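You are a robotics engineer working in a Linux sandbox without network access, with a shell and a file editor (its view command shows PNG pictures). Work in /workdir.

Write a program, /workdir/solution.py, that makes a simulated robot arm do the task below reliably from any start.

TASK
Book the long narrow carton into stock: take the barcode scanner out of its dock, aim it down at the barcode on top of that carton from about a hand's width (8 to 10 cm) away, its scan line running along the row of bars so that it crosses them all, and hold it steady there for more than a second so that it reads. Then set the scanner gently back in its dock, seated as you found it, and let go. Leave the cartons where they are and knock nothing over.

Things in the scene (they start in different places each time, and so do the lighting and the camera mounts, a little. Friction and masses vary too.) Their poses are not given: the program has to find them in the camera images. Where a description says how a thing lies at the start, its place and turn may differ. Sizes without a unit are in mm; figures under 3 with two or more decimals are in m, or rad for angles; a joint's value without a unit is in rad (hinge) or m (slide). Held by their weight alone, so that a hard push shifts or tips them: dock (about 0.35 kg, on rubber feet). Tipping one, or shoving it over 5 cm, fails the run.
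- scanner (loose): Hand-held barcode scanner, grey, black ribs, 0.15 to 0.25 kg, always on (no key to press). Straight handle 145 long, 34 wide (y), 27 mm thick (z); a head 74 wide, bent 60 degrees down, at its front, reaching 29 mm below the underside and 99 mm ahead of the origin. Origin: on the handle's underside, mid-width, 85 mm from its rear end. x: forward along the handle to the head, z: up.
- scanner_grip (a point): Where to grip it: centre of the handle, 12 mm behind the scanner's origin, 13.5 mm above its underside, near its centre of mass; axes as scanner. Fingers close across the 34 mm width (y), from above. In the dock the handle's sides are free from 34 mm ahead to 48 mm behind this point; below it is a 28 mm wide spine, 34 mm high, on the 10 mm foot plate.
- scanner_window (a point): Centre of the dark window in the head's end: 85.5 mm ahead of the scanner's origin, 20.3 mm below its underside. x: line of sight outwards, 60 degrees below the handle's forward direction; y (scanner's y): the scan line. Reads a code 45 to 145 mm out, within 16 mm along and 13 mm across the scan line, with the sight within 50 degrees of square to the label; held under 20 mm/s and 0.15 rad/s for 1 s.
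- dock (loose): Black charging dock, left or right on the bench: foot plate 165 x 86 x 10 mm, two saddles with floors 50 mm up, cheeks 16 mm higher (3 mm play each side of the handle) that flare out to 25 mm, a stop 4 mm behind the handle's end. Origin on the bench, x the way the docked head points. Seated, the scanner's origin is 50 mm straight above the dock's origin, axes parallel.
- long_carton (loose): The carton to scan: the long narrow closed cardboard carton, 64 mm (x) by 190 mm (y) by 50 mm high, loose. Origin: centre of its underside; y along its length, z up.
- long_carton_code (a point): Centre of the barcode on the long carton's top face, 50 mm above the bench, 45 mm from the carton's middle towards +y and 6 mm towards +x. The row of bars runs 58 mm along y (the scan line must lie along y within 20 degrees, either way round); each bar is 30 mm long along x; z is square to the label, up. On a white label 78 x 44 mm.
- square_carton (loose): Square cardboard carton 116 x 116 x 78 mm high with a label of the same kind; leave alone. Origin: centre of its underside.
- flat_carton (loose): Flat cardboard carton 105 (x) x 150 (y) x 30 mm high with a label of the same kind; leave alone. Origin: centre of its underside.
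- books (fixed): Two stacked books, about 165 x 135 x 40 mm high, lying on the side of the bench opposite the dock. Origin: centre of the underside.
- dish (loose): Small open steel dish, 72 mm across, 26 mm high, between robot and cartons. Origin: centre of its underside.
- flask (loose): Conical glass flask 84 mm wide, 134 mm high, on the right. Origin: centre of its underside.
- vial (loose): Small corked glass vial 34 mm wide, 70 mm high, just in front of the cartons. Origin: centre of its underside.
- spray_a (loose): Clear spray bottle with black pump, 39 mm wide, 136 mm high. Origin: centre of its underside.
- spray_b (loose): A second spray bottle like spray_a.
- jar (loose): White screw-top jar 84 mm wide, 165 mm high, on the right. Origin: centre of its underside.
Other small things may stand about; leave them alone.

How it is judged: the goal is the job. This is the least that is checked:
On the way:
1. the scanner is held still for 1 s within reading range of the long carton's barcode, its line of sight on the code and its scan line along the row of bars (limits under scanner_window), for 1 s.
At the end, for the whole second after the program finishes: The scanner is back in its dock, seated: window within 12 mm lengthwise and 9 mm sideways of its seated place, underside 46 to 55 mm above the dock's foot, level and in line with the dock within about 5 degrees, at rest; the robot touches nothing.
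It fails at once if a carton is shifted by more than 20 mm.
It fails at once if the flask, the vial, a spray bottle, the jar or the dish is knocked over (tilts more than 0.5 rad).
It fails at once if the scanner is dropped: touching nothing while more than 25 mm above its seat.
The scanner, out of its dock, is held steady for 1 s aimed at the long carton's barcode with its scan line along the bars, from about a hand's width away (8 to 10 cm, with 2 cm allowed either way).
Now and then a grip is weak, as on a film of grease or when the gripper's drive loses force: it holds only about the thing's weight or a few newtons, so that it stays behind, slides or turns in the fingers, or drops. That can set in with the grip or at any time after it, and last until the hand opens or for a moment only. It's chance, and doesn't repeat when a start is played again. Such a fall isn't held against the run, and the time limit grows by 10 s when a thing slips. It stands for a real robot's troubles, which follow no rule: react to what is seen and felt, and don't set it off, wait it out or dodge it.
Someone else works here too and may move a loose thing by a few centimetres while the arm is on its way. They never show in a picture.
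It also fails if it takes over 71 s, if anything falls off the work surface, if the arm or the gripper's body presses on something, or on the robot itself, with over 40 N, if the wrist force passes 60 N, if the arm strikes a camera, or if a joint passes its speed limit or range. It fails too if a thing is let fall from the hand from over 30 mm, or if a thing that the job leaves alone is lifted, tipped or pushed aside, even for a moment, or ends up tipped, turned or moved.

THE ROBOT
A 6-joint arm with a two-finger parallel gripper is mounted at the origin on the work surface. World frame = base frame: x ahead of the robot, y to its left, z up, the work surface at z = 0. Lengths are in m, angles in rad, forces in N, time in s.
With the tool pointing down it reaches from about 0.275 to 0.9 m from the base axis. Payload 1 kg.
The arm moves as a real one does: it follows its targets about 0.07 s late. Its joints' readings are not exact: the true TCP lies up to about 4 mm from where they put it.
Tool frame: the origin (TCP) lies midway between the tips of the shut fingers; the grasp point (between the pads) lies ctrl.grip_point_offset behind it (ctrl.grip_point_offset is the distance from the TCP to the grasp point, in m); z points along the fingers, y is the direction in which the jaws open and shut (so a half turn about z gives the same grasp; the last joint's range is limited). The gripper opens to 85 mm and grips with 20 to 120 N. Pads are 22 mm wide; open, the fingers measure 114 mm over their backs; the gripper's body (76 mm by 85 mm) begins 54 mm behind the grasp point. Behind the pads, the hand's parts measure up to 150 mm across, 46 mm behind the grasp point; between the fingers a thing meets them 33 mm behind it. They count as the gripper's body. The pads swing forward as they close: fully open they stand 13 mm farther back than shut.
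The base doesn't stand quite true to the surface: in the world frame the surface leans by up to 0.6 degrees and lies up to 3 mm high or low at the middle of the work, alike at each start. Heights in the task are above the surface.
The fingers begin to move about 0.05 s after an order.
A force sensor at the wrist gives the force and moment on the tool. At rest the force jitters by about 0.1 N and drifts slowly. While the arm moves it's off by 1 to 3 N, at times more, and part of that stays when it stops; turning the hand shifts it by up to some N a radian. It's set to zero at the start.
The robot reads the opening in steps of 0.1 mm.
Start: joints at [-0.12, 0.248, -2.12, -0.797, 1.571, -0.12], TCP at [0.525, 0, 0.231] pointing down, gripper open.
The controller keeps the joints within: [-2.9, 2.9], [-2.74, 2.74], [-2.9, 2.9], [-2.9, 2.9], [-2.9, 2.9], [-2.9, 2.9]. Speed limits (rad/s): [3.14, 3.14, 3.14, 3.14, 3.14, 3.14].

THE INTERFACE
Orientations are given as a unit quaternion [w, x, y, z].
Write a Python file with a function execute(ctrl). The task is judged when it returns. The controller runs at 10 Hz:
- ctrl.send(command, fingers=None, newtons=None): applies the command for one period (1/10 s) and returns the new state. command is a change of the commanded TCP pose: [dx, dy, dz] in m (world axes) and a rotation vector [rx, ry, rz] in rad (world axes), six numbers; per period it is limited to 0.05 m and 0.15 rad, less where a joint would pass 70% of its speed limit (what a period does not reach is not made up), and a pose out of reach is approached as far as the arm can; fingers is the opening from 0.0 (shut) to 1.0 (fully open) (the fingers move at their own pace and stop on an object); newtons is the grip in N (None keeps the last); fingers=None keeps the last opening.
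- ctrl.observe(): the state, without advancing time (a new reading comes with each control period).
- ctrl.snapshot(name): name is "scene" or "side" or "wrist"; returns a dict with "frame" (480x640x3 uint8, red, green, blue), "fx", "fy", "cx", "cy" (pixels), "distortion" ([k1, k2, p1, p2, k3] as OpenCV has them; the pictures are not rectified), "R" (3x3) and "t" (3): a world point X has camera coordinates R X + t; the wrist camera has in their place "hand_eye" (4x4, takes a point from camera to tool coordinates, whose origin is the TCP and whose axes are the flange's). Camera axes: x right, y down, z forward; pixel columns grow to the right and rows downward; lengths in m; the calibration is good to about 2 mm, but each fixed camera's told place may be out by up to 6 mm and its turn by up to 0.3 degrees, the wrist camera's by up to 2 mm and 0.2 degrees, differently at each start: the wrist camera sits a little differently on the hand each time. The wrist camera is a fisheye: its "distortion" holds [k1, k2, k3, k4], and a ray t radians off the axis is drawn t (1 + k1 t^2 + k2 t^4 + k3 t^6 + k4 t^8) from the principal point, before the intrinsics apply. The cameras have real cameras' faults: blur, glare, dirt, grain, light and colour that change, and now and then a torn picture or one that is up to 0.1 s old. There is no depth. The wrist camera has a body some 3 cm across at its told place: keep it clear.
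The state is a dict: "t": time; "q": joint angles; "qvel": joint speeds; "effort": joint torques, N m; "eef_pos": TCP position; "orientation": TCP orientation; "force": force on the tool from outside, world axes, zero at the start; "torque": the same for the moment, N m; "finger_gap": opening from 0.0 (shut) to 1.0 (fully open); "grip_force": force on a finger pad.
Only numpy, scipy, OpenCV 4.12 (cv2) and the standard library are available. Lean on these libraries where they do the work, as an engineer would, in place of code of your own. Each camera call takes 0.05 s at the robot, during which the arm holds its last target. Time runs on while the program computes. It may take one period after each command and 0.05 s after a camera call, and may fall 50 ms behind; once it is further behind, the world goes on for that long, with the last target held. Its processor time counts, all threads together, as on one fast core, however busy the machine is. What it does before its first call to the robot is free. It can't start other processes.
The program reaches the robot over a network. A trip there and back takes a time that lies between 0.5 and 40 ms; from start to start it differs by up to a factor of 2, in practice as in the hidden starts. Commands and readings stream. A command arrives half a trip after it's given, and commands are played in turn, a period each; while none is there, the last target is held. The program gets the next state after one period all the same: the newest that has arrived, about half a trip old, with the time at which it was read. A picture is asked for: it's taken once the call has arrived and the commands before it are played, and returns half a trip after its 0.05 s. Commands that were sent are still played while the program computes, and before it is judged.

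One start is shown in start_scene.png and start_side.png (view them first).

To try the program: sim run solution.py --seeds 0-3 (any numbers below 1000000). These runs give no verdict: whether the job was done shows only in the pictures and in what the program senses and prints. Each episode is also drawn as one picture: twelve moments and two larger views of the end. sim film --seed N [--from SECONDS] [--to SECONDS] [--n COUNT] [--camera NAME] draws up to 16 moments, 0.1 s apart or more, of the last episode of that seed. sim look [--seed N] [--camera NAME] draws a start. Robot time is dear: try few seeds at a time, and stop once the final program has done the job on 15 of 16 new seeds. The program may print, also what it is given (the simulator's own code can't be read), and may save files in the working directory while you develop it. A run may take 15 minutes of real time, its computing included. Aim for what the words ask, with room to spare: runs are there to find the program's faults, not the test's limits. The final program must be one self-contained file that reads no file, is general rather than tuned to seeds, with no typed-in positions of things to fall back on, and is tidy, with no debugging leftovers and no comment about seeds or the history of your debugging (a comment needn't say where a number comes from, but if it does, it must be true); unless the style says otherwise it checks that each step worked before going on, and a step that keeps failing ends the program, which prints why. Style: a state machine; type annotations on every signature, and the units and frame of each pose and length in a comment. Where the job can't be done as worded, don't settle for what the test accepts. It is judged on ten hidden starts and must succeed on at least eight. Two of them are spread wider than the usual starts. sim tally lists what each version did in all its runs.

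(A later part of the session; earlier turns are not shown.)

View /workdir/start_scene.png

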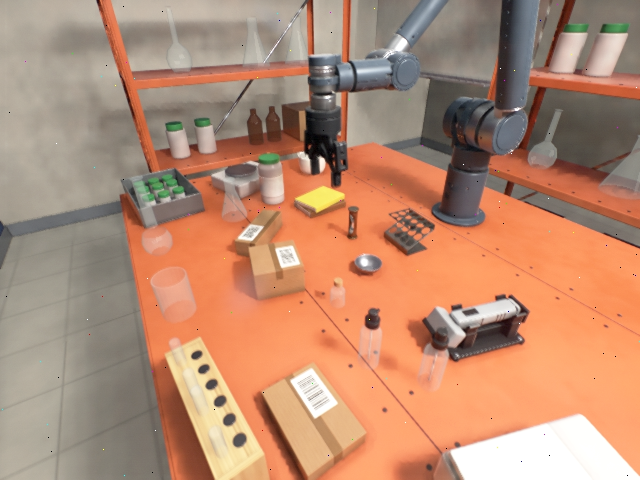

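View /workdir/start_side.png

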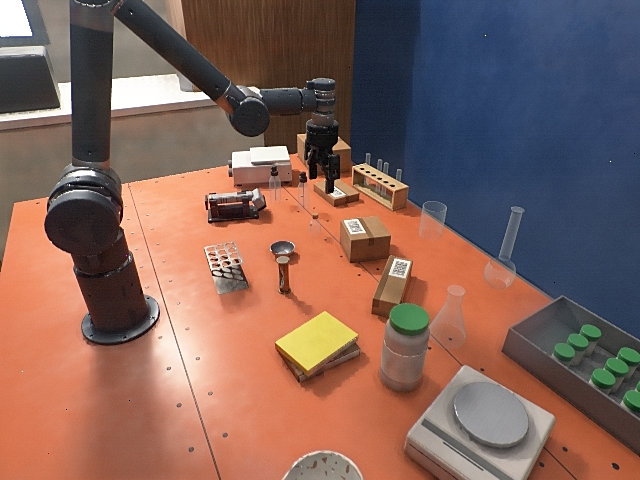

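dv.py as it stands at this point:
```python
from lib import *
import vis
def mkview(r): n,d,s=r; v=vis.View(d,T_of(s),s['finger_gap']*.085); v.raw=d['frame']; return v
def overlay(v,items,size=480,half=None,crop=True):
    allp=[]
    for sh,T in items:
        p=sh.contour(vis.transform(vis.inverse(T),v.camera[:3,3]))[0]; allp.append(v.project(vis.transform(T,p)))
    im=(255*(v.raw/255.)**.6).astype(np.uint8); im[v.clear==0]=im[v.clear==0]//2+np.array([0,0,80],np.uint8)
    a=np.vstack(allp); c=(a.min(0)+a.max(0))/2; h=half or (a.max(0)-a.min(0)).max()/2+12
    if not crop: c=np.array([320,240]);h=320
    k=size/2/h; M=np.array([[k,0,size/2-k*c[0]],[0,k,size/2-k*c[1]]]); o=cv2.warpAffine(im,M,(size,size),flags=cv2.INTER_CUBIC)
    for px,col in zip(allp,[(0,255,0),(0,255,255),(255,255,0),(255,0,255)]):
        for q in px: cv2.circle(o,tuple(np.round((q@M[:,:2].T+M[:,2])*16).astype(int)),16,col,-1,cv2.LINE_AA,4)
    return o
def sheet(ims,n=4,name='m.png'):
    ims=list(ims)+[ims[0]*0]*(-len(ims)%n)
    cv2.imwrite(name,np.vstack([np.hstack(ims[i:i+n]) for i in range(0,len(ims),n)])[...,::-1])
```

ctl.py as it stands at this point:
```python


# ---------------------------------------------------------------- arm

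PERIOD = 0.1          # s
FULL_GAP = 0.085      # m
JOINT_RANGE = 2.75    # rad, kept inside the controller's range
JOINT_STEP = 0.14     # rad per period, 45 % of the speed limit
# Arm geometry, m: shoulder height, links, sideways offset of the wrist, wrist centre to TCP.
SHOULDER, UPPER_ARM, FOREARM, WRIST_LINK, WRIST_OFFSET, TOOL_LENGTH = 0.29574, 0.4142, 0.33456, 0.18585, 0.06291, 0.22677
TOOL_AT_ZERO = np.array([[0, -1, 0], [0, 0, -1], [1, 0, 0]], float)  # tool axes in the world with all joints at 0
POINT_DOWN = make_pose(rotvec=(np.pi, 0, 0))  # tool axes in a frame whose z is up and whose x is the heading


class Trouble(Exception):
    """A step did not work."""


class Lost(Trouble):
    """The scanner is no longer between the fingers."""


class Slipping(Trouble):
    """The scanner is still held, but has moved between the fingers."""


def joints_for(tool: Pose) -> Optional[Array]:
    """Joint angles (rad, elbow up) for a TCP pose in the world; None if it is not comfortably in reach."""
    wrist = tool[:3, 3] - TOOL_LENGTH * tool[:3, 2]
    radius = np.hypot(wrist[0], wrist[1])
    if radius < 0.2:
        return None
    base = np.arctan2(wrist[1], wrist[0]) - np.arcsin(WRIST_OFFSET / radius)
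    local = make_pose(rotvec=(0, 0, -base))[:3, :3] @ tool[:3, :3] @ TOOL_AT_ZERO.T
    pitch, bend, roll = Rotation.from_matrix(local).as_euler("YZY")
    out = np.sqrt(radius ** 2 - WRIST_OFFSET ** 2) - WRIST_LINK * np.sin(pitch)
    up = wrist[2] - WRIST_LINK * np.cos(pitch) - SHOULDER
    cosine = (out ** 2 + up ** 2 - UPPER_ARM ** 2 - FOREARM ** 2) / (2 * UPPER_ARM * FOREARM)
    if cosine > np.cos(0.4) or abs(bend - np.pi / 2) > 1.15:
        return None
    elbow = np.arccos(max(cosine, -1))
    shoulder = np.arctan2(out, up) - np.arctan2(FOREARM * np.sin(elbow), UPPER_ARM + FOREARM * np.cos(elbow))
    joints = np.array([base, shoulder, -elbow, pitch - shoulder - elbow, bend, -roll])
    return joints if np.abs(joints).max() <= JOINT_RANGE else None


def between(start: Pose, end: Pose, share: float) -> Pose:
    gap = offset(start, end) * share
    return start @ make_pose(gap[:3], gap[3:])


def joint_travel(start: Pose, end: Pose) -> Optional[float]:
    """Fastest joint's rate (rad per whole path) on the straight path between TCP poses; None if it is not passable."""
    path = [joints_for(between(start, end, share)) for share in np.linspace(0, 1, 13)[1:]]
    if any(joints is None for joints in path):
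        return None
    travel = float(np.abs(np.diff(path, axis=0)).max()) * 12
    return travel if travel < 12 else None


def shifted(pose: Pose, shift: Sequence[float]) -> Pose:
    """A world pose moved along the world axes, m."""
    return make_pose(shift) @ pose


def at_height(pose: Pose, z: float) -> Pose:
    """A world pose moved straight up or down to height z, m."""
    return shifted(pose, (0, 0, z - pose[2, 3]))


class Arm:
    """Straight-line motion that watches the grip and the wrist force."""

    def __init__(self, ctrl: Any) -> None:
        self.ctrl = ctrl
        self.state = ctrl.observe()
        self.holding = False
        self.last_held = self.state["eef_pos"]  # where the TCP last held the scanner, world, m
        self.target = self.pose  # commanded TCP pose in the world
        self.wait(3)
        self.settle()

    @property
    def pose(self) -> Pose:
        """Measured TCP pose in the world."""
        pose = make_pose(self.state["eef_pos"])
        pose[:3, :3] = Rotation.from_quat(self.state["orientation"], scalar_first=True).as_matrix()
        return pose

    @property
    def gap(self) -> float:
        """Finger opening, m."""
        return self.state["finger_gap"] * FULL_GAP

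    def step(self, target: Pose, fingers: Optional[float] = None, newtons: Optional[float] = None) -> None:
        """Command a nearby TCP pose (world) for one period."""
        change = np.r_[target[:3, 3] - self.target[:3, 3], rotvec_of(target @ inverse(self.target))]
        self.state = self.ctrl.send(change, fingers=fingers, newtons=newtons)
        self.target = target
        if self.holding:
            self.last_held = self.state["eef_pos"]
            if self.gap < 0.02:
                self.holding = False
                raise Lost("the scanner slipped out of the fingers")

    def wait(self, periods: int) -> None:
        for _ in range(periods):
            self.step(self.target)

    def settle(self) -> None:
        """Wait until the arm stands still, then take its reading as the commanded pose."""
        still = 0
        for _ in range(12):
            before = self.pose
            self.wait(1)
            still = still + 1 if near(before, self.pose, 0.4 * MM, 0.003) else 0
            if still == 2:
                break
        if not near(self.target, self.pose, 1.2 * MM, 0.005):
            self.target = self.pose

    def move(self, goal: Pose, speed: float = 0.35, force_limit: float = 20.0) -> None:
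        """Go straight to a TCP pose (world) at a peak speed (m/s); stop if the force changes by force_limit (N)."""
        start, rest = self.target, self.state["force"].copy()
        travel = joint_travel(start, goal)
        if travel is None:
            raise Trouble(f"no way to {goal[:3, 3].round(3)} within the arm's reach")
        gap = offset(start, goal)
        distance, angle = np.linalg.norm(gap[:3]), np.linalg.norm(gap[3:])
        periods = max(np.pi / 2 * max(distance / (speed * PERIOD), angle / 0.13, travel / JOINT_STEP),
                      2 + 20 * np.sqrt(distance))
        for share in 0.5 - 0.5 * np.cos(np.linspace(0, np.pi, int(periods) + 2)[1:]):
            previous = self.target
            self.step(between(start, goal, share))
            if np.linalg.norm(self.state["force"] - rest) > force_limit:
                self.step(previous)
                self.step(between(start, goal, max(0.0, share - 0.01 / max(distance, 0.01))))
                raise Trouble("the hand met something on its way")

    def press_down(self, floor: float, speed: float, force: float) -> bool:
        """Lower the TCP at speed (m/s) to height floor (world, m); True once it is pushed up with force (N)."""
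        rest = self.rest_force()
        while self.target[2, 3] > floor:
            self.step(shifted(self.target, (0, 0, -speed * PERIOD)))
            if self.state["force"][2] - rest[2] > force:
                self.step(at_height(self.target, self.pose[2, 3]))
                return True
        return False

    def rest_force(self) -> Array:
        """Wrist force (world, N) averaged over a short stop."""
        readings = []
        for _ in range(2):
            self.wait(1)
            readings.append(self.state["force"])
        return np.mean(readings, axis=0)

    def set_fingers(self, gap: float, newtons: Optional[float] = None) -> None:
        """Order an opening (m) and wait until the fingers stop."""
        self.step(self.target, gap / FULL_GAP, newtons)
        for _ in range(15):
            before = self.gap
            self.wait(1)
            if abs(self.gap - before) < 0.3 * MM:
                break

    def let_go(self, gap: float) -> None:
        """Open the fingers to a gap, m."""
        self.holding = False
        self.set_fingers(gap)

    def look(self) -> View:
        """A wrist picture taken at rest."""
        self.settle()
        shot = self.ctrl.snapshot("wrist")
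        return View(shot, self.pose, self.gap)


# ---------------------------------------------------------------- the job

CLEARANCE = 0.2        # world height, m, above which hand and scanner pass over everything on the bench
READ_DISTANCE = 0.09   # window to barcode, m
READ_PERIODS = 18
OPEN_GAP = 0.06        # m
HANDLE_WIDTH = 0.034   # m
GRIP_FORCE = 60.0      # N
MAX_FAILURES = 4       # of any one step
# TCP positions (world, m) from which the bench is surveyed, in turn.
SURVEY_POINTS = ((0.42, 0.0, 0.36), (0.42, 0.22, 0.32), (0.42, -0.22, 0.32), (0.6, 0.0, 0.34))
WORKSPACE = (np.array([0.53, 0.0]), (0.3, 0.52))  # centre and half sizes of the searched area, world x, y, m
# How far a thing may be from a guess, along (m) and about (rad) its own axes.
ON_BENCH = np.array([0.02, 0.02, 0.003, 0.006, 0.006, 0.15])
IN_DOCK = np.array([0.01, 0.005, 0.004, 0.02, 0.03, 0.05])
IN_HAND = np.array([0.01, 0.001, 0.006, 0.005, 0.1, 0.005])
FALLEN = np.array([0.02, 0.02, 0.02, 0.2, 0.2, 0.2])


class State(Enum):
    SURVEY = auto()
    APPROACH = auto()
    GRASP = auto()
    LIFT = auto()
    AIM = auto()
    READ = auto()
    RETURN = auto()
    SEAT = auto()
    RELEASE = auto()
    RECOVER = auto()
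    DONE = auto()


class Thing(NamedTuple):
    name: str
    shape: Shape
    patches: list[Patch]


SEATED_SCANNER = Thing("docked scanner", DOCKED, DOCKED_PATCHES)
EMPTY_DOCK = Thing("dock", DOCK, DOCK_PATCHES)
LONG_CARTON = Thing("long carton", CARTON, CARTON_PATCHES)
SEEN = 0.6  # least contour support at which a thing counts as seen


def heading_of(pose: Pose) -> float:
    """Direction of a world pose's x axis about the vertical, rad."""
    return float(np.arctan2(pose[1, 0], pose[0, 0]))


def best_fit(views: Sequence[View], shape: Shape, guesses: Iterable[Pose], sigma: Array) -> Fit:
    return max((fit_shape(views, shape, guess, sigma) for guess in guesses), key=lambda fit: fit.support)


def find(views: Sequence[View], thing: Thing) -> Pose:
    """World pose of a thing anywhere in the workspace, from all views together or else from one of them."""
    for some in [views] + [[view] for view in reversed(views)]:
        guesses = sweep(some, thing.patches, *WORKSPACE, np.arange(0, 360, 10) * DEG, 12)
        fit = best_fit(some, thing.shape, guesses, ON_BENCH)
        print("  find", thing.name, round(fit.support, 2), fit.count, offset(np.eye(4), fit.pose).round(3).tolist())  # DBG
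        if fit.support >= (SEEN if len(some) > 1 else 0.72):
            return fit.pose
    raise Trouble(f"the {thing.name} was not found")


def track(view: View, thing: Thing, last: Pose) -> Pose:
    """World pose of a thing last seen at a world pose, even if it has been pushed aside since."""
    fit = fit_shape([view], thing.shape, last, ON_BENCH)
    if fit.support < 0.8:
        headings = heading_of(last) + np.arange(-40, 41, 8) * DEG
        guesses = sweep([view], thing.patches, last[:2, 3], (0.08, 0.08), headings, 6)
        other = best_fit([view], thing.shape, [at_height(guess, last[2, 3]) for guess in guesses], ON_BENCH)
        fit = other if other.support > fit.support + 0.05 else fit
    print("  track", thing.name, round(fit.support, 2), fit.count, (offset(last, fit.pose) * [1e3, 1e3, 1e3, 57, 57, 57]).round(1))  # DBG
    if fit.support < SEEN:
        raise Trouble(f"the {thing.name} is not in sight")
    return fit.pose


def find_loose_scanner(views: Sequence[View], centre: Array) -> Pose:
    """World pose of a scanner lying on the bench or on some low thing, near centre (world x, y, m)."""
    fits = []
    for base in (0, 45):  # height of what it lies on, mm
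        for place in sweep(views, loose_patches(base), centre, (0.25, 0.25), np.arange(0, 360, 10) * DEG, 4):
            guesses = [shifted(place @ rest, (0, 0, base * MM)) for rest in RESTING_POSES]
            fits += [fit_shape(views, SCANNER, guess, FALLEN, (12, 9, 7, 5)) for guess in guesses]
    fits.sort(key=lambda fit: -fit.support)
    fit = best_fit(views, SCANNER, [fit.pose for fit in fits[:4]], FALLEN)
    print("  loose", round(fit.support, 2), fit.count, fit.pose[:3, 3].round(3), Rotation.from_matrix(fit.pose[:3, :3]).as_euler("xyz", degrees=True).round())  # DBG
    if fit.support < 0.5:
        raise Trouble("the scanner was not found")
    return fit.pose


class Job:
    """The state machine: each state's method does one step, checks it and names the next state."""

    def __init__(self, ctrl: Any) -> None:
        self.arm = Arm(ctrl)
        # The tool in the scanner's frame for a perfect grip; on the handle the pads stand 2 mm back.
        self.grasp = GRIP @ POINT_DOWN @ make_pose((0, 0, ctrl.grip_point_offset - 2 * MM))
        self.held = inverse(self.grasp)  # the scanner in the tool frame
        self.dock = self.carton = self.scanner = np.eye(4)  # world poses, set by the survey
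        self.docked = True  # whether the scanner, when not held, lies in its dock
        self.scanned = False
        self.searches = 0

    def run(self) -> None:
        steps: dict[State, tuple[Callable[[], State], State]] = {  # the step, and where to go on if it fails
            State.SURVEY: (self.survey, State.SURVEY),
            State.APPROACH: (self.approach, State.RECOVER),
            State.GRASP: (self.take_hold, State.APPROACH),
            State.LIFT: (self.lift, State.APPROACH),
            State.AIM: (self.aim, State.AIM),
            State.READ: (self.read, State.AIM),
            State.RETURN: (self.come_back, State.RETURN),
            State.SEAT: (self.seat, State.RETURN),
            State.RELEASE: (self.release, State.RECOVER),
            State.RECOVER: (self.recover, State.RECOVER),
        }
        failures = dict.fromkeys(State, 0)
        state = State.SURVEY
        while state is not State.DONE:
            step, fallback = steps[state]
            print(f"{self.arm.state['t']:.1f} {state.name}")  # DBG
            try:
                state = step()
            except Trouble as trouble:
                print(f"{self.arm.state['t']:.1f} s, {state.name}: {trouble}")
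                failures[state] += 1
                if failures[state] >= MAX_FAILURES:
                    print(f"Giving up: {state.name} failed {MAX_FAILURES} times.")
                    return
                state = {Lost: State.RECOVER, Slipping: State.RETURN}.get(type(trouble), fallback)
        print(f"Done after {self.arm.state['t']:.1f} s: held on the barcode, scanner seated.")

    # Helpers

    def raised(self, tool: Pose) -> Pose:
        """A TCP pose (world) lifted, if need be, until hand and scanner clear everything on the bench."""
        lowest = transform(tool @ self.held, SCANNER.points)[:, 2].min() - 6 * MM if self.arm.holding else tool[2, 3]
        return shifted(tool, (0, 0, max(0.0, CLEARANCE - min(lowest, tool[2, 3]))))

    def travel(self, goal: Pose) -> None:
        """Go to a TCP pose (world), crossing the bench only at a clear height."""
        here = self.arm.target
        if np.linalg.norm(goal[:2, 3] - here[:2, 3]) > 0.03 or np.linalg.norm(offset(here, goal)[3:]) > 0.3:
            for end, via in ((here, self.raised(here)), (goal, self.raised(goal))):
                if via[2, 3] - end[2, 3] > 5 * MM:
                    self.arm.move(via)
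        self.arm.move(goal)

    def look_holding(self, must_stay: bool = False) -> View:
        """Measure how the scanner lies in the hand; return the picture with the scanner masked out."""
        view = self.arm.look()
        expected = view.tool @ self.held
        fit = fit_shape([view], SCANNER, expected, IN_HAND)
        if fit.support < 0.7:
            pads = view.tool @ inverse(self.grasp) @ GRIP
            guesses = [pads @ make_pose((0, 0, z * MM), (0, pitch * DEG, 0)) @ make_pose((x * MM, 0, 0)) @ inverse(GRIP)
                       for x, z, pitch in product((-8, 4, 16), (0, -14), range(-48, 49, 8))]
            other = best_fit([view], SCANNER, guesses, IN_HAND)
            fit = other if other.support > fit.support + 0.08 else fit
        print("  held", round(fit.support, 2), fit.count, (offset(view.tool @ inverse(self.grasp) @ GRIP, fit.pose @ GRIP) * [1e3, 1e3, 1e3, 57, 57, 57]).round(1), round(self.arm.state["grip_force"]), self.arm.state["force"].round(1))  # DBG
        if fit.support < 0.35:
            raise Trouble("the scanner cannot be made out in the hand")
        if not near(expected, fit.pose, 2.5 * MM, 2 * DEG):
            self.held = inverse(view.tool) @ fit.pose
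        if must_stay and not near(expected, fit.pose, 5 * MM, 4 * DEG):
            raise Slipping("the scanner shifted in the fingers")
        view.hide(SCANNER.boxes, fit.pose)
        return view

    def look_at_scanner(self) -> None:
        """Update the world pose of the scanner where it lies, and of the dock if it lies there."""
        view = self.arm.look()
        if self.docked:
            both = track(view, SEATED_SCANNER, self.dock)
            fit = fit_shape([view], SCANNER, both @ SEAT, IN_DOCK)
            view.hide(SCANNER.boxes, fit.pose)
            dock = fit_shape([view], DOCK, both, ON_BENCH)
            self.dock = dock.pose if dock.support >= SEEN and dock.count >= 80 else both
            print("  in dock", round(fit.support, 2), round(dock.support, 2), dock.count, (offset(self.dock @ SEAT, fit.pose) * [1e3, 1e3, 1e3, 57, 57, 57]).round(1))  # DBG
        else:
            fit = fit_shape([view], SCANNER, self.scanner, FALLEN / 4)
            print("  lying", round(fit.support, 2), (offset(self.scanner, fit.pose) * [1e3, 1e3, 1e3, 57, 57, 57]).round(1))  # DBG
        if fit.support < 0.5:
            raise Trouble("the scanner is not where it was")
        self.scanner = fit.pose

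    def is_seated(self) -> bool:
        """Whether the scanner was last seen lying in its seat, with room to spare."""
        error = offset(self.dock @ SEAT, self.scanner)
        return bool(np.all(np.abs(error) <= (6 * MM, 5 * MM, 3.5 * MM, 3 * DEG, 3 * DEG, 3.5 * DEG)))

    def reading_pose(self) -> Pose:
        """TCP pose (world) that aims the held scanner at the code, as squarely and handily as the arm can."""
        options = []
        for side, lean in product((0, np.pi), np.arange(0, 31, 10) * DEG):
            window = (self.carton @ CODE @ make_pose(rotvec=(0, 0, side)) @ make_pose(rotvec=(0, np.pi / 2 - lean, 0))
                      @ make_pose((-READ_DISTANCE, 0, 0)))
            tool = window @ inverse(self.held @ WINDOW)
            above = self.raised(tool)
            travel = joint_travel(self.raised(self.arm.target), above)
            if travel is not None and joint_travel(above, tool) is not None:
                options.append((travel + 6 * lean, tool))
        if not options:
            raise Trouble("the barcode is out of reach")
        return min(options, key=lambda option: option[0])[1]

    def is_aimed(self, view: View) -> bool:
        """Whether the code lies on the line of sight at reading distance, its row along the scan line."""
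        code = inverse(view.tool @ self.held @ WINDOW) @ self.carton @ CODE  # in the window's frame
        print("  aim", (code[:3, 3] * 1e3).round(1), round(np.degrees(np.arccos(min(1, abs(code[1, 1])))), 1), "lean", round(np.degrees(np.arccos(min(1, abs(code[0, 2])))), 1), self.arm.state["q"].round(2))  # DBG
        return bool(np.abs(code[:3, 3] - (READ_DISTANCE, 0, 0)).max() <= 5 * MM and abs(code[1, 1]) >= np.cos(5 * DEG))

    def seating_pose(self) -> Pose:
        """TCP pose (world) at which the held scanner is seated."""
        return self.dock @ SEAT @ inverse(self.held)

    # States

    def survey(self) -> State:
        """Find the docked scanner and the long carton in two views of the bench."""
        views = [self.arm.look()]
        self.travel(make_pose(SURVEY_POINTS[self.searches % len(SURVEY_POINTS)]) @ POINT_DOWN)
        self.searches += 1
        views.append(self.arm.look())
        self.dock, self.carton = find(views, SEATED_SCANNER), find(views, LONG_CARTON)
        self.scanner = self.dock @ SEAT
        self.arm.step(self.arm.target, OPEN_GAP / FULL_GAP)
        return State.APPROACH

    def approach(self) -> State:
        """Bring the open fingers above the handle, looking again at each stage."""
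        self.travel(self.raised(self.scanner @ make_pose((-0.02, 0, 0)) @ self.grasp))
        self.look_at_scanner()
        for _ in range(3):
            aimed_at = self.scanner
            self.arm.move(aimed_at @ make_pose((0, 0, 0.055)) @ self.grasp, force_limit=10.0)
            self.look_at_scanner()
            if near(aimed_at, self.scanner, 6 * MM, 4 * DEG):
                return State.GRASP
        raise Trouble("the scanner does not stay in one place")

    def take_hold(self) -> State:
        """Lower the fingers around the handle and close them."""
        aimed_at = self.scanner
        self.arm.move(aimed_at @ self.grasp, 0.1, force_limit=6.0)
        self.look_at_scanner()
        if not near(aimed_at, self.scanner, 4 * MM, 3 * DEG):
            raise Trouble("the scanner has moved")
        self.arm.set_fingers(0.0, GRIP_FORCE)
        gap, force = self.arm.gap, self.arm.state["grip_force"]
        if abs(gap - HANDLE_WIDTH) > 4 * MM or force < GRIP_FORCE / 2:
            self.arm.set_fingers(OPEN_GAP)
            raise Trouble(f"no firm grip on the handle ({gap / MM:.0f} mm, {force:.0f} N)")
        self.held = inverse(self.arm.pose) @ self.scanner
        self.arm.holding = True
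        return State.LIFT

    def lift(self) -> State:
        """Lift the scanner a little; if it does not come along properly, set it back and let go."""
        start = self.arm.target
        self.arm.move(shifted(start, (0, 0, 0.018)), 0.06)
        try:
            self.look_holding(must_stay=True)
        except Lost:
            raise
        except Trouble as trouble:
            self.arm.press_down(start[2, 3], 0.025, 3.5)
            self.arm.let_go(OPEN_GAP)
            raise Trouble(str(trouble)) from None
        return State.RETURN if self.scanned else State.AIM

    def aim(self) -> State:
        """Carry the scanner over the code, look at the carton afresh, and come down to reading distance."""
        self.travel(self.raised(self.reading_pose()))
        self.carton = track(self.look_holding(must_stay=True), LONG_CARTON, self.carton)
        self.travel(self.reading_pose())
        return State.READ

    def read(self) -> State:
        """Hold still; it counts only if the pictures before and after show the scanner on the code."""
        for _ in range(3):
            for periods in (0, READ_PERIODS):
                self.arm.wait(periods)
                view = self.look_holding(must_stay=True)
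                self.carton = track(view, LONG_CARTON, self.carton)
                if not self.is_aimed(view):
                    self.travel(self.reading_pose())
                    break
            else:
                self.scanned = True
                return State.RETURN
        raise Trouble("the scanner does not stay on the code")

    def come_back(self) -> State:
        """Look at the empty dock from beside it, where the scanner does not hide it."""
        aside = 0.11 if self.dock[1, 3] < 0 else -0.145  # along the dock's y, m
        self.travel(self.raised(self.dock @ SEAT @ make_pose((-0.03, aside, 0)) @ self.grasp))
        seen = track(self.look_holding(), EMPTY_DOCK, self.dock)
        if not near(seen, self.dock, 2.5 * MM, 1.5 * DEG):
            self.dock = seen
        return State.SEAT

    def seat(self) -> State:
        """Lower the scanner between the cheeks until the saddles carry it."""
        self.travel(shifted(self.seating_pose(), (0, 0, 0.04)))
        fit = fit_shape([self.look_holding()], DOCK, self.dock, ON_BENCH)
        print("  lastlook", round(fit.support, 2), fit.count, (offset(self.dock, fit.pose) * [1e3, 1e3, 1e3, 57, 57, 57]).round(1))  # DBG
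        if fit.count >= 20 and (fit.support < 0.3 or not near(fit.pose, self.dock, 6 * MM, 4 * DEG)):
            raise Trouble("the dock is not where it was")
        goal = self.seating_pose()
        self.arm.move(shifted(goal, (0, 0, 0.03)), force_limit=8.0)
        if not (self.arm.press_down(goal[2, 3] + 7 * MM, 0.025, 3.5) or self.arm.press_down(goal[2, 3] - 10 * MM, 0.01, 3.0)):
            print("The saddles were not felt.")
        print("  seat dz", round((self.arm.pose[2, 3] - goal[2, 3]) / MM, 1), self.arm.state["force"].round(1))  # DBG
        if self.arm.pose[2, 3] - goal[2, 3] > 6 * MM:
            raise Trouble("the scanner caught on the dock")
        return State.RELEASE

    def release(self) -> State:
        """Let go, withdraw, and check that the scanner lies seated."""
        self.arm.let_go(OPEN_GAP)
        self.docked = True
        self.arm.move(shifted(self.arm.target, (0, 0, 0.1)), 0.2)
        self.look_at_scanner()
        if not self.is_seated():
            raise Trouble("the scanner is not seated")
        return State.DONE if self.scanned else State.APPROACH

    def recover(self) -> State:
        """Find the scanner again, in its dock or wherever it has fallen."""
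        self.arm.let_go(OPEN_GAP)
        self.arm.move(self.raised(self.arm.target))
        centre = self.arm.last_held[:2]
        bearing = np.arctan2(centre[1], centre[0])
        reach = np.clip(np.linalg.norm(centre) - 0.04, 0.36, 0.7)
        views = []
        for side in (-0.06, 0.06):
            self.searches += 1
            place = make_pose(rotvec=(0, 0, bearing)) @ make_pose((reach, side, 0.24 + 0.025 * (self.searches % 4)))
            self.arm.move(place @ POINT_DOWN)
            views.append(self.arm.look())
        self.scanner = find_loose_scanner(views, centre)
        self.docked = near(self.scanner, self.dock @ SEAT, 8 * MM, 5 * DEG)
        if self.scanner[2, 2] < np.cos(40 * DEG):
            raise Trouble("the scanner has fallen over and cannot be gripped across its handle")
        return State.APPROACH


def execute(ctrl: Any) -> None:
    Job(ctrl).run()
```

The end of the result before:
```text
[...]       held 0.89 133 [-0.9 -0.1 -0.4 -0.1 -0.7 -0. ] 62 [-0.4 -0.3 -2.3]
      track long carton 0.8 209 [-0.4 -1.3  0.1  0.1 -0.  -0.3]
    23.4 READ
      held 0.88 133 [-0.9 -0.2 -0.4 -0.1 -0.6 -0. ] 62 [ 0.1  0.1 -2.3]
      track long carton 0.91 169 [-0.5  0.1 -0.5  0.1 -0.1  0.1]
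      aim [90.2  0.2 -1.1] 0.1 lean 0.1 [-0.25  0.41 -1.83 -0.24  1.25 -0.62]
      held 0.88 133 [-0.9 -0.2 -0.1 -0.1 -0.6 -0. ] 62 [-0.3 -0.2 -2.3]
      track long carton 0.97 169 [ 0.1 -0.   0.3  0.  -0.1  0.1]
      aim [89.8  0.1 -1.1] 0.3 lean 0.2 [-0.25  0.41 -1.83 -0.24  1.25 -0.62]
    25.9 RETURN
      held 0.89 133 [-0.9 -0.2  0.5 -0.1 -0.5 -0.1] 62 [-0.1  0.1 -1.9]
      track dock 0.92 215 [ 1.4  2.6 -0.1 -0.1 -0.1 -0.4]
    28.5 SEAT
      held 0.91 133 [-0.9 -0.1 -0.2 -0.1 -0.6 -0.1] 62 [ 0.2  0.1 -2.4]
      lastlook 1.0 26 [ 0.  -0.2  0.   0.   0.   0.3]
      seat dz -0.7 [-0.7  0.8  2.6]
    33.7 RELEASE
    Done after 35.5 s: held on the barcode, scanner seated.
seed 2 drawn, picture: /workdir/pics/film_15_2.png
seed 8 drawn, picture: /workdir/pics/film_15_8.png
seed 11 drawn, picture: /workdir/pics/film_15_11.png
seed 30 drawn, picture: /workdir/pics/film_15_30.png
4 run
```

```bash
cd /workdir; cat > show.py <<'E'
from dv import *
import sys
ims=[]
for a in sys.argv[1:]:
    f,t0,t1=a.split(':'); rec,log=pickle.load(open(f'data/run_{f}.pkl','rb'))
    for n,d,s in rec:
        if float(t0)<=s['t']<=float(t1):
            o=(255*(d['frame']/255.)**.7).astype(np.uint8)[20:400,80:560].copy(); cv2.putText(o,f"{f} {s['t']:.1f}",(5,370),0,.7,(255,255,255),2); ims.append(o)
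sheet(ims,4)
E
python3 show.py 009_08c0:18:25 009_e6cc:14.5:22 009_d8d5:17.5:24.5
```

View /workdir/m.png

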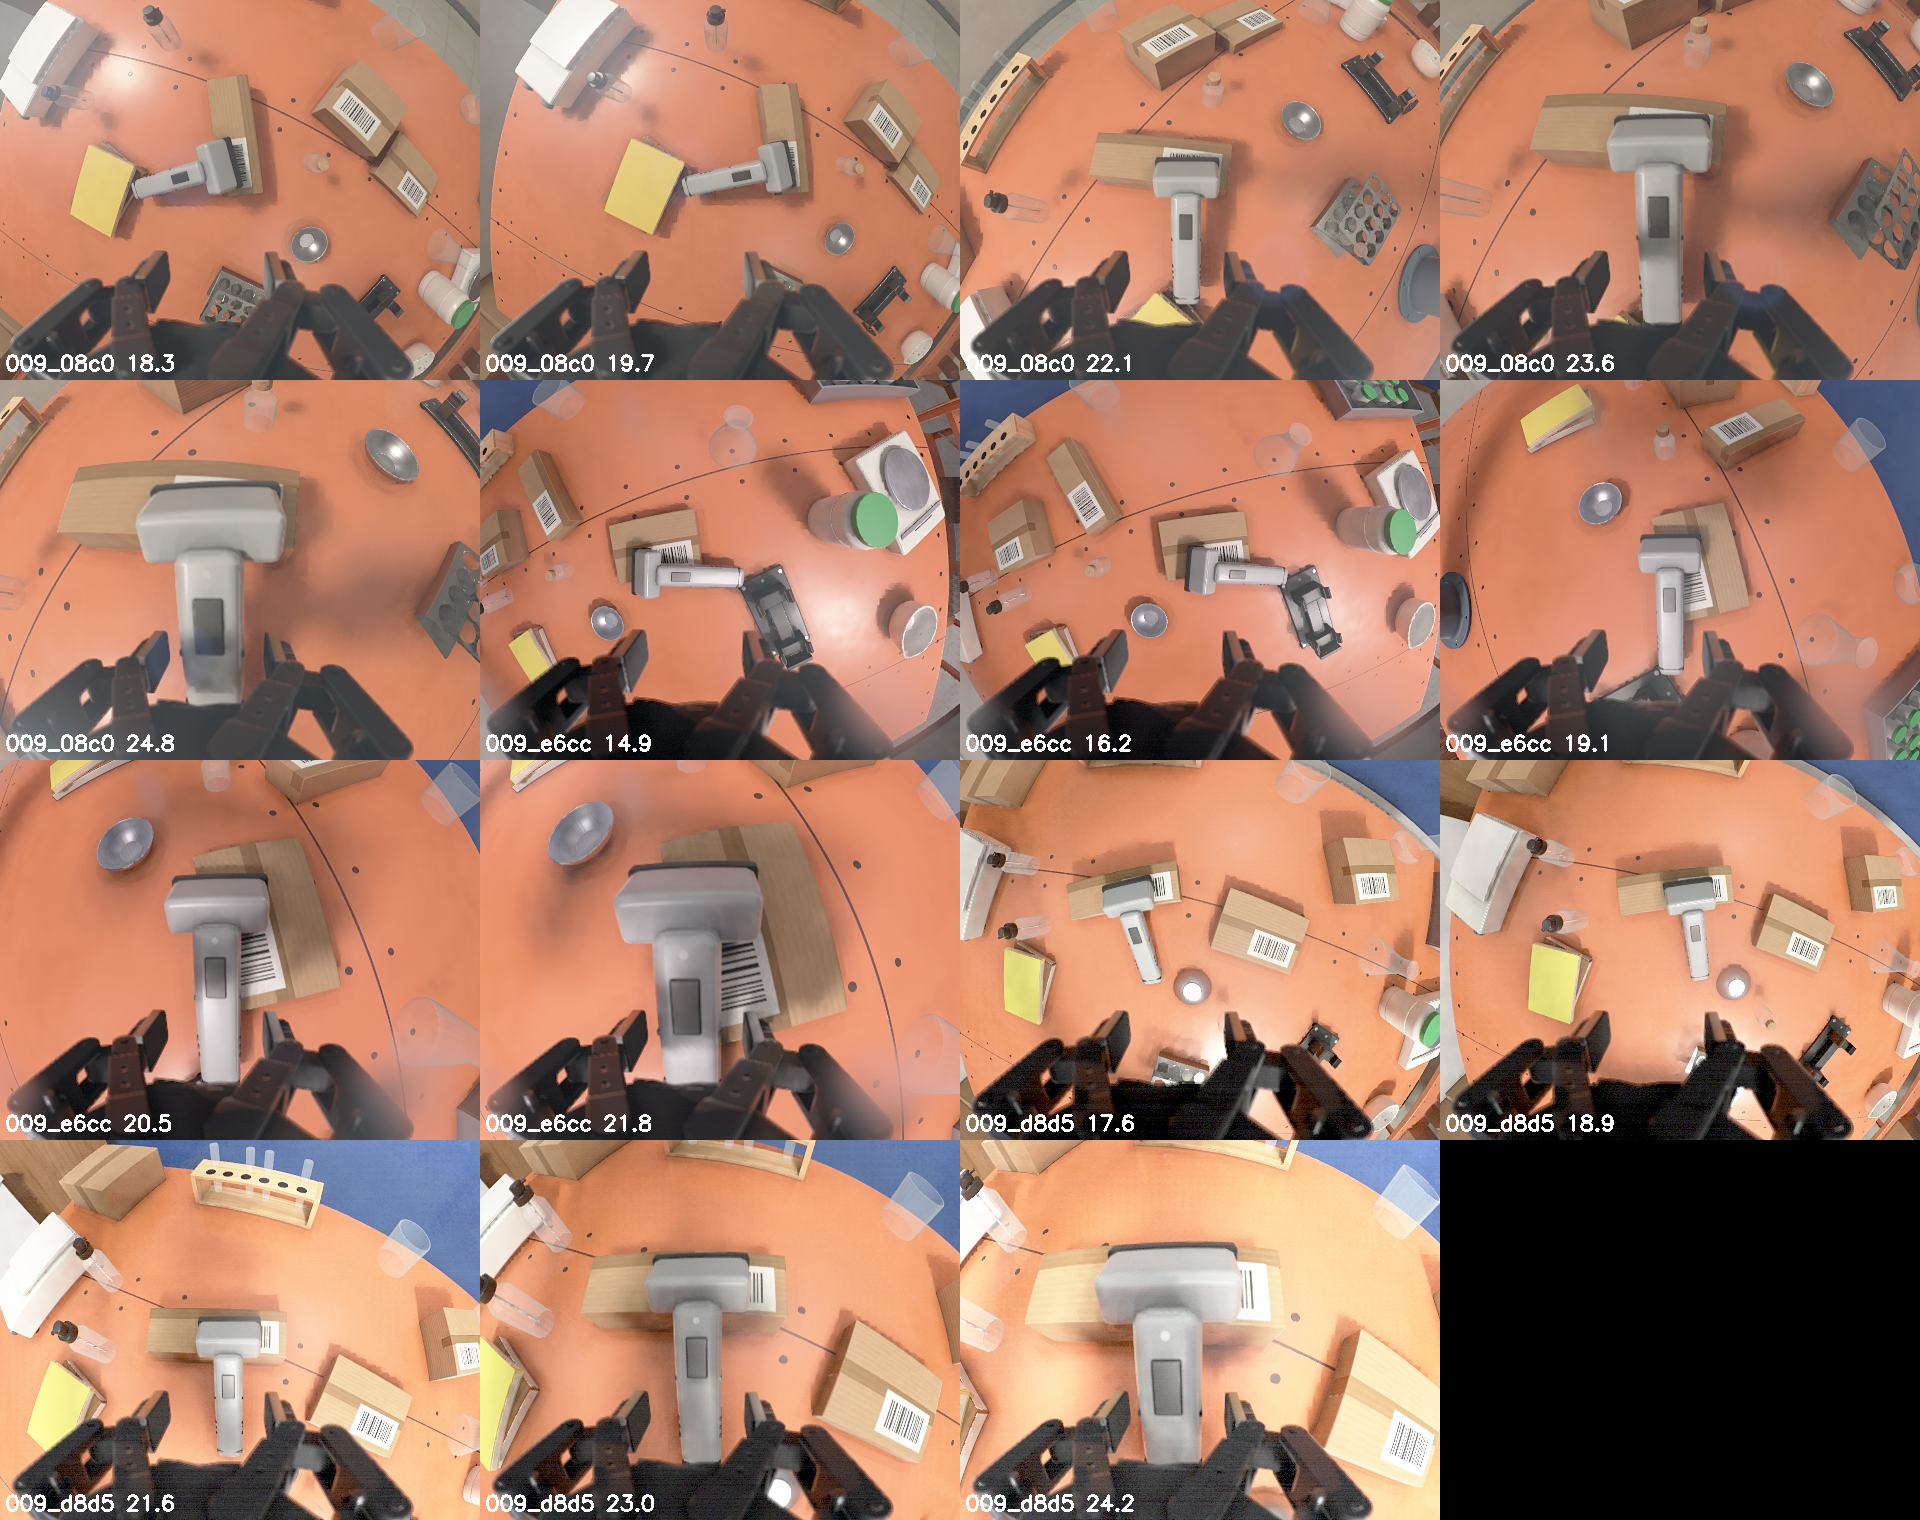

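```bash
cd /workdir; python3 - <<'E'
s=open('ctl.py').read()
def rep(a,b):
    global s
    assert s.count(a)==1,(a,s.count(a)); s=s.replace(a,b)
def between(a,b,new):
    global s
    i=s.index(a); j=s.index(b,i); s=s[:i]+new+s[j:]
rep('''        self.last_held = self.state["eef_pos"]  # where the TCP last held the scanner, world, m\n''','')
between('        change = np.r_[target','    def wait(','''        if self.holding and self.state["grip_force"] < GRIP_FORCE / 2:
            fingers, newtons = 0.0, FIRM_GRIP_FORCE
        change = np.r_[target[:3, 3] - self.target[:3, 3], rotvec_of(target @ inverse(self.target))]
        self.state = self.ctrl.send(change, fingers=fingers, newtons=newtons)
        self.target = target
        if self.holding and self.gap < 0.02:
            self.holding = False
            raise Lost("the scanner slipped out of the fingers")

''')
rep('"""Command a nearby TCP pose (world) for one period."""','"""Command a nearby TCP pose (world) for one period, gripping harder if the pads lose force."""')
rep('GRIP_FORCE = 60.0      # N\n','')
rep('JOINT_RANGE = 2.75','GRIP_FORCE = 60.0     # N\nFIRM_GRIP_FORCE = 110.0  # N, once the grip has given way\nJOINT_RANGE = 2.75')
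between('def track(','def find_loose','''def track(view: View, thing: Thing, last: Pose) -> Pose:
    """World pose of a thing last seen at a world pose, even if it has been pushed aside since."""
    fit = fit_shape([view], thing.shape, last, ON_BENCH)
    headings = heading_of(last) + np.arange(-42, 43, 6) * DEG
    guesses = sweep([view], thing.patches, last[:2, 3], (0.08, 0.08), headings, 6)
    other = best_fit([view], thing.shape, [at_height(guess, last[2, 3]) for guess in guesses], ON_BENCH)
    if other.support > fit.support + 0.05:
        fit = other
    print("  track", thing.name, round(fit.support, 2), fit.count, (offset(last, fit.pose) * [1e3, 1e3, 1e3, 57, 57, 57]).round(1))  # DBG
    if fit.support < (CONFIRMED if near(last, fit.pose, 6 * MM, 3 * DEG) else SEEN):
        raise Trouble(f"the {thing.name} is not in sight")
    return fit.pose


''')
rep('SEEN = 0.6  # least contour support at which a thing counts as seen','''# Least contour support for a thing where it was expected, for one in a new place, and for a lone picture's find.
CONFIRMED, SEEN, SEEN_CLEARLY = 0.48, 0.58, 0.72''')
rep('else 0.72)','else SEEN_CLEARLY)')
rep('''    if fit.support < 0.5:
        raise Trouble("the scanner was not found")''','''    if fit.support < CONFIRMED:
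        raise Trouble("the scanner was not found")''')
rep('''        if fit.support < 0.5:
''','''        if fit.support < CONFIRMED:
''')
rep('''        self.searches = 0
''','''        self.failures = dict.fromkeys(State, 0)
        self.given_up = False
''')
between('        failures = dict.fromkeys(State, 0)\n        state','    # Helpers','''        state = State.SURVEY
        while state is not State.DONE:
            step, fallback = steps[state]
            print(f"{self.arm.state['t']:.1f} {state.name}")  # DBG
            try:
                state = step()
            except Trouble as trouble:
                state = self.after_trouble(state, trouble, fallback)
        outcome = "The job is not done" if self.given_up else "Scanner held on the barcode and seated again"
        print(f"{outcome} ({self.arm.state['t']:.1f} s).")

    def after_trouble(self, state: State, trouble: Trouble, fallback: State) -> State:
        """Report a failed step and choose the next state."""
        print(f"{self.arm.state['t']:.1f} s, {state.name}: {trouble}.")
        self.failures[state] += 1
        if self.failures[state] >= MAX_FAILURES:
            print(f"Giving up: {state.name} failed {MAX_FAILURES} times.")
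            self.given_up = True
            return State.RETURN if self.arm.holding and state in (State.AIM, State.READ) else State.DONE
        if isinstance(trouble, Lost):
            self.scanner = self.arm.pose @ self.held
            return State.RECOVER
        return State.RETURN if isinstance(trouble, Slipping) else fallback

''')
between('    def look_holding(','    def look_at_scanner','''    def fit_held(self, view: View) -> Fit:
        """The held scanner (world pose), where it was in the hand or slid and turned between the pads."""
        fit = fit_shape([view], SCANNER, view.tool @ self.held, IN_HAND)
        if fit.support < 0.7:
            pads = view.tool @ inverse(self.grasp) @ GRIP
            guesses = [pads @ make_pose((0, 0, z * MM), (0, pitch * DEG, 0)) @ make_pose((x * MM, 0, 0)) @ inverse(GRIP)
                       for x, z, pitch in product((-8, 4, 16), (0, -14), range(-48, 49, 8))]
            other = best_fit([view], SCANNER, guesses, IN_HAND)
            if other.support > fit.support + 0.08:
                fit = other
        print("  held", round(fit.support, 2), fit.count, (offset(view.tool @ inverse(self.grasp) @ GRIP, fit.pose @ GRIP) * [1e3, 1e3, 1e3, 57, 57, 57]).round(1), round(self.arm.state["grip_force"]), self.arm.state["force"].round(1))  # DBG
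        return fit

    def look_holding(self, must_stay: bool = False) -> View:
        """Measure how the scanner lies in the hand; return the picture with the scanner masked out."""
        view = self.arm.look()
        fit, expected = self.fit_held(view), view.tool @ self.held
        if fit.support < 0.35:
            raise Trouble("the scanner cannot be made out in the hand")
        if not near(expected, fit.pose, 3.5 * MM, 2.5 * DEG):
            self.held = inverse(view.tool) @ fit.pose
        if not near(expected, fit.pose, 6 * MM, 4 * DEG):
            self.arm.step(self.arm.target, 0.0, FIRM_GRIP_FORCE)
            if must_stay:
                raise Slipping("the scanner shifted in the fingers")
        view.hide(SCANNER.boxes, fit.pose)
        return view

''')
rep('''        self.travel(make_pose(SURVEY_POINTS[self.searches % len(SURVEY_POINTS)]) @ POINT_DOWN)
        self.searches += 1
''','''        self.travel(make_pose(SURVEY_POINTS[self.failures[State.SURVEY]]) @ POINT_DOWN)
''')
rep('''        self.look_at_scanner()
        for _ in range(3):
            aimed_at''','''        self.look_at_scanner()
        if self.wants_docking() and self.docked and self.is_seated():
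            return State.DONE
        for _ in range(3):
            aimed_at''')
rep('''        self.arm.move(aimed_at @ self.grasp, 0.1, force_limit=6.0)''','''        shallow = 0.0 if self.docked else 5 * MM  # keeps the fingertips off what a fallen scanner lies on
        self.arm.move(aimed_at @ make_pose((0, 0, shallow)) @ self.grasp, 0.1, force_limit=6.0)''')
rep("return State.RETURN if self.scanned else State.AIM","return State.RETURN if self.wants_docking() else State.AIM")
rep("return State.DONE if self.scanned else State.APPROACH","return State.DONE if self.wants_docking() else State.APPROACH")
rep('''    def raised(''','''    def wants_docking(self) -> bool:
        """Whether all that is left to do is to have the scanner in its dock."""
        return self.scanned or self.given_up

    def raised(''')
between('    def aim(','    def read(','''    def aim(self) -> State:
        """Carry the scanner over the code, look at the carton afresh, and come down to reading distance."""
        retries = self.failures[State.AIM]
        if retries:
            self.travel(make_pose(SURVEY_POINTS[retries - 1]) @ POINT_DOWN)
            self.carton = find([self.look_holding(must_stay=True)], LONG_CARTON)
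        self.travel(self.raised(self.reading_pose()))
        self.carton = track(self.look_holding(must_stay=True), LONG_CARTON, self.carton)
        self.travel(self.reading_pose())
        return State.READ

''')
between('    def come_back(','    def recover(','''    def come_back(self) -> State:
        """Look at the empty dock from beside it, where the scanner does not hide it."""
        sides = (0.11, -0.145) if self.dock[1, 3] < 0 else (-0.145, 0.11)  # along the dock's y, m; inner side first
        places = [self.raised(self.dock @ SEAT @ make_pose((-0.03, side, 0)) @ self.grasp) for side in sides]
        places = [place for place in places if joints_for(place) is not None] or places
        self.travel(places[self.failures[State.RETURN] % len(places)])
        view = self.look_holding()
        seen = track(view, EMPTY_DOCK, self.dock) if self.failures[State.RETURN] < 2 else find([view], EMPTY_DOCK)
        if not near(seen, self.dock, 2.5 * MM, 1.5 * DEG):
            self.dock = seen
        return State.SEAT

    def seat(self) -> State:
        """Lower the scanner between the cheeks until the saddles carry it."""
        self.travel(shifted(self.seating_pose(), (0, 0, 0.04)))
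        fit = fit_shape([self.look_holding()], DOCK, self.dock, ON_BENCH)
        print("  lastlook", round(fit.support, 2), fit.count, (offset(self.dock, fit.pose) * [1e3, 1e3, 1e3, 57, 57, 57]).round(1))  # DBG
        if fit.count >= 20 and (fit.support < 0.3 or not near(fit.pose, self.dock, 6 * MM, 4 * DEG)):
            raise Trouble("the dock is not where it was")
        goal = self.seating_pose()
        self.arm.move(shifted(goal, (0, 0, 0.03)), force_limit=8.0)
        felt = (self.arm.press_down(goal[2, 3] + 5 * MM, 0.025, 3.5)
                or self.arm.press_down(goal[2, 3] - 7 * MM, 0.007, 2.0))
        print("  seat dz", felt, round((self.arm.pose[2, 3] - goal[2, 3]) / MM, 1), self.arm.state["force"].round(1))  # DBG
        if not felt or self.arm.pose[2, 3] - goal[2, 3] > 3 * MM:
            tool = self.look_holding().tool
            if not near(tool @ self.held, self.dock @ SEAT, 6 * MM, 6 * DEG):
                raise Trouble("the scanner did not come to rest in its seat")
        return State.RELEASE

    def release(self) -> State:
        """Let go, withdraw, and check that the scanner lies seated."""
        self.arm.let_go(OPEN_GAP)
        self.scanner, self.docked = self.dock @ SEAT, True
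        self.arm.move(shifted(self.arm.target, (0, 0, 0.05)), 0.15)
        self.arm.move(shifted(self.scanner @ self.grasp, (0, 0, 0.11)))
        self.look_at_scanner()
        if not self.is_seated():
            raise Trouble("the scanner is not seated")
        return State.DONE if self.wants_docking() else State.APPROACH

''')
rep("centre = self.arm.last_held[:2]","centre = self.scanner[:2, 3]")
rep('''            self.searches += 1
            place = make_pose(rotvec=(0, 0, bearing)) @ make_pose((reach, side, 0.24 + 0.025 * (self.searches % 4)))
''','''            place = make_pose(rotvec=(0, 0, bearing)) @ make_pose((reach, side, 0.26 + 0.03 * self.failures[State.RECOVER]))
''')
open('ctl.py','w').write(s)
E
cat vis.py ctl.py > full.py; cat full.py rec.py > dev.py; grep -v '# DBG' full.py > quiet.py
cat > t7.py <<'E'
from dv import *
from quiet import *
import glob,time
cv2.setNumThreads(1)
rng=np.random.default_rng(0); U=np.array([1e3,1e3,1e3,57,57,57])
held=inverse(GRIP@POINT_DOWN@make_pose((0,0,.0167)))
for f in sorted(glob.glob('data/run_00[37]*')):
    rec,log=pickle.load(open(f,'rb')); V=[mkview(r) for r in rec]
    dock,cart=find(V[:2],SEATED_SCANNER),find(V[:2],LONG_CARTON)
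    rank=[[round(fit_shape(V[:2],t.shape,g,ON_BENCH).support,2) for g in sweep(V[:2],t.patches,*WORKSPACE,np.arange(36)*10*DEG,12)] for t in (LONG_CARTON,SEATED_SCANNER)]
    print(f,rank[0],rank[1])
    for i,th,T in ((2,SEATED_SCANNER,dock),(3,SEATED_SCANNER,dock),(6,LONG_CARTON,cart),(7,LONG_CARTON,cart),(9,EMPTY_DOCK,dock)):
        v=V[i]
        if i>4: v.hide(SCANNER.boxes,v.tool@held)
        T=track(v,th,T); ok=bad=miss=0
        for k in range(20):
            a=rng.uniform(0,6.28) if k>7 else k*np.pi/2; r=rng.uniform(.01,.06); G=T@make_pose((r*np.cos(a),r*np.sin(a),0),(0,0,rng.uniform(-.4,.4)*(k>7)))
            try: e=track(v,th,G); good=near(e,T,.003,.03); ok+=good; bad+=not good
            except Trouble: miss+=1
        print('   ',i,th.name,ok,'wrong',bad,'miss',miss,end='')
    print()
E
python3 t7.py
```

```text
data/run_003_3de5.pkl [0.86, 0.43, 0.22, 0.26, 0.24, 0.3, 0.28, 0.49, 0.34, 0.34, 0.21, 0.45] [0.42, 0.47, 0.47, 0.49, 0.87, 0.49, 0.87, 0.21, 0.2, 0.2, 0.23, 0.11]
    2 docked scanner 20 wrong 0 miss 0    3 docked scanner 15 wrong 5 miss 0    6 long carton 20 wrong 0 miss 0    7 long carton 20 wrong 0 miss 0    9 dock 20 wrong 0 miss 0
data/run_003_9005.pkl [0.89, 0.4, 0.44, 0.44, 0.24, 0.25, 0.18, 0.23, 0.21, 0.43, 0.25, 0.2] [0.35, 0.32, 0.37, 0.87, 0.43, 0.87, 0.19, 0.12, 0.16, 0.18, 0.18, 0.25]
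    2 docked scanner 20 wrong 0 miss 0    3 docked scanner 14 wrong 2 miss 4    6 long carton 20 wrong 0 miss 0    7 long carton 20 wrong 0 miss 0    9 dock 20 wrong 0 miss 0
data/run_003_94e0.pkl [0.4, 0.35, 0.23, 0.32, 0.36, 0.2, 0.77, 0.32, 0.18, 0.2, 0.32, 0.21] [0.91, 0.91, 0.45, 0.16, 0.15, 0.34, 0.16, 0.23, 0.19, 0.22, 0.15, 0.26]
    2 docked scanner 20 wrong 0 miss 0    3 docked scanner 18 wrong 0 miss 2    6 long carton 20 wrong 0 miss 0    7 long carton 20 wrong 0 miss 0    9 dock 20 wrong 0 miss 0
data/run_003_95ec.pkl [0.65, 0.37, 0.23, 0.2, 0.22, 0.27, 0.41, 0.2, 0.27, 0.17, 0.21, 0.46] [0.9, 0.9, 0.48, 0.14, 0.19, 0.18, 0.2, 0.04, 0.03, 0.17, 0.03, 0.03]
    2 docked scanner 20 wrong 0 miss 0    3 docked scanner 20 wrong 0 miss 0    6 long carton 19 wrong 1 miss 0    7 long carton 2 wrong 2 miss 16    9 dock 16 wrong 1 miss 3
data/run_007_0e6d.pkl [0.86, 0.43, 0.35, 0.24, 0.48, 0.26, 0.22, 0.42, 0.37, 0.26, 0.29, 0.45] [0.89, 0.33, 0.33, 0.34, 0.5, 0.32, 0.89, 0.35, 0.16, 0.23, 0.25, 0.18]
    2 docked scanner 20 wrong 0 miss 0    3 docked scanner 12 wrong 1 miss 7    6 long carton 20 wrong 0 miss 0    7 long carton 20 wrong 0 miss 0    9 dock 18 wrong 1 miss 1
data/run_007_8191.pkl [0.92, 0.41, 0.43, 0.44, 0.24, 0.23, 0.21, 0.35, 0.24, 0.22, 0.25, 0.27] [0.43, 0.47, 0.46, 0.9, 0.9, 0.48, 0.32, 0.29, 0.26, 0.21, 0.26, 0.28]
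    2 docked scanner 20 wrong 0 miss 0    3 docked scanner 20 wrong 0 miss 0    6 long carton 20 wrong 0 miss 0    7 long carton 19 wrong 1 miss 0    9 dock 8 wrong 2 miss 10
```

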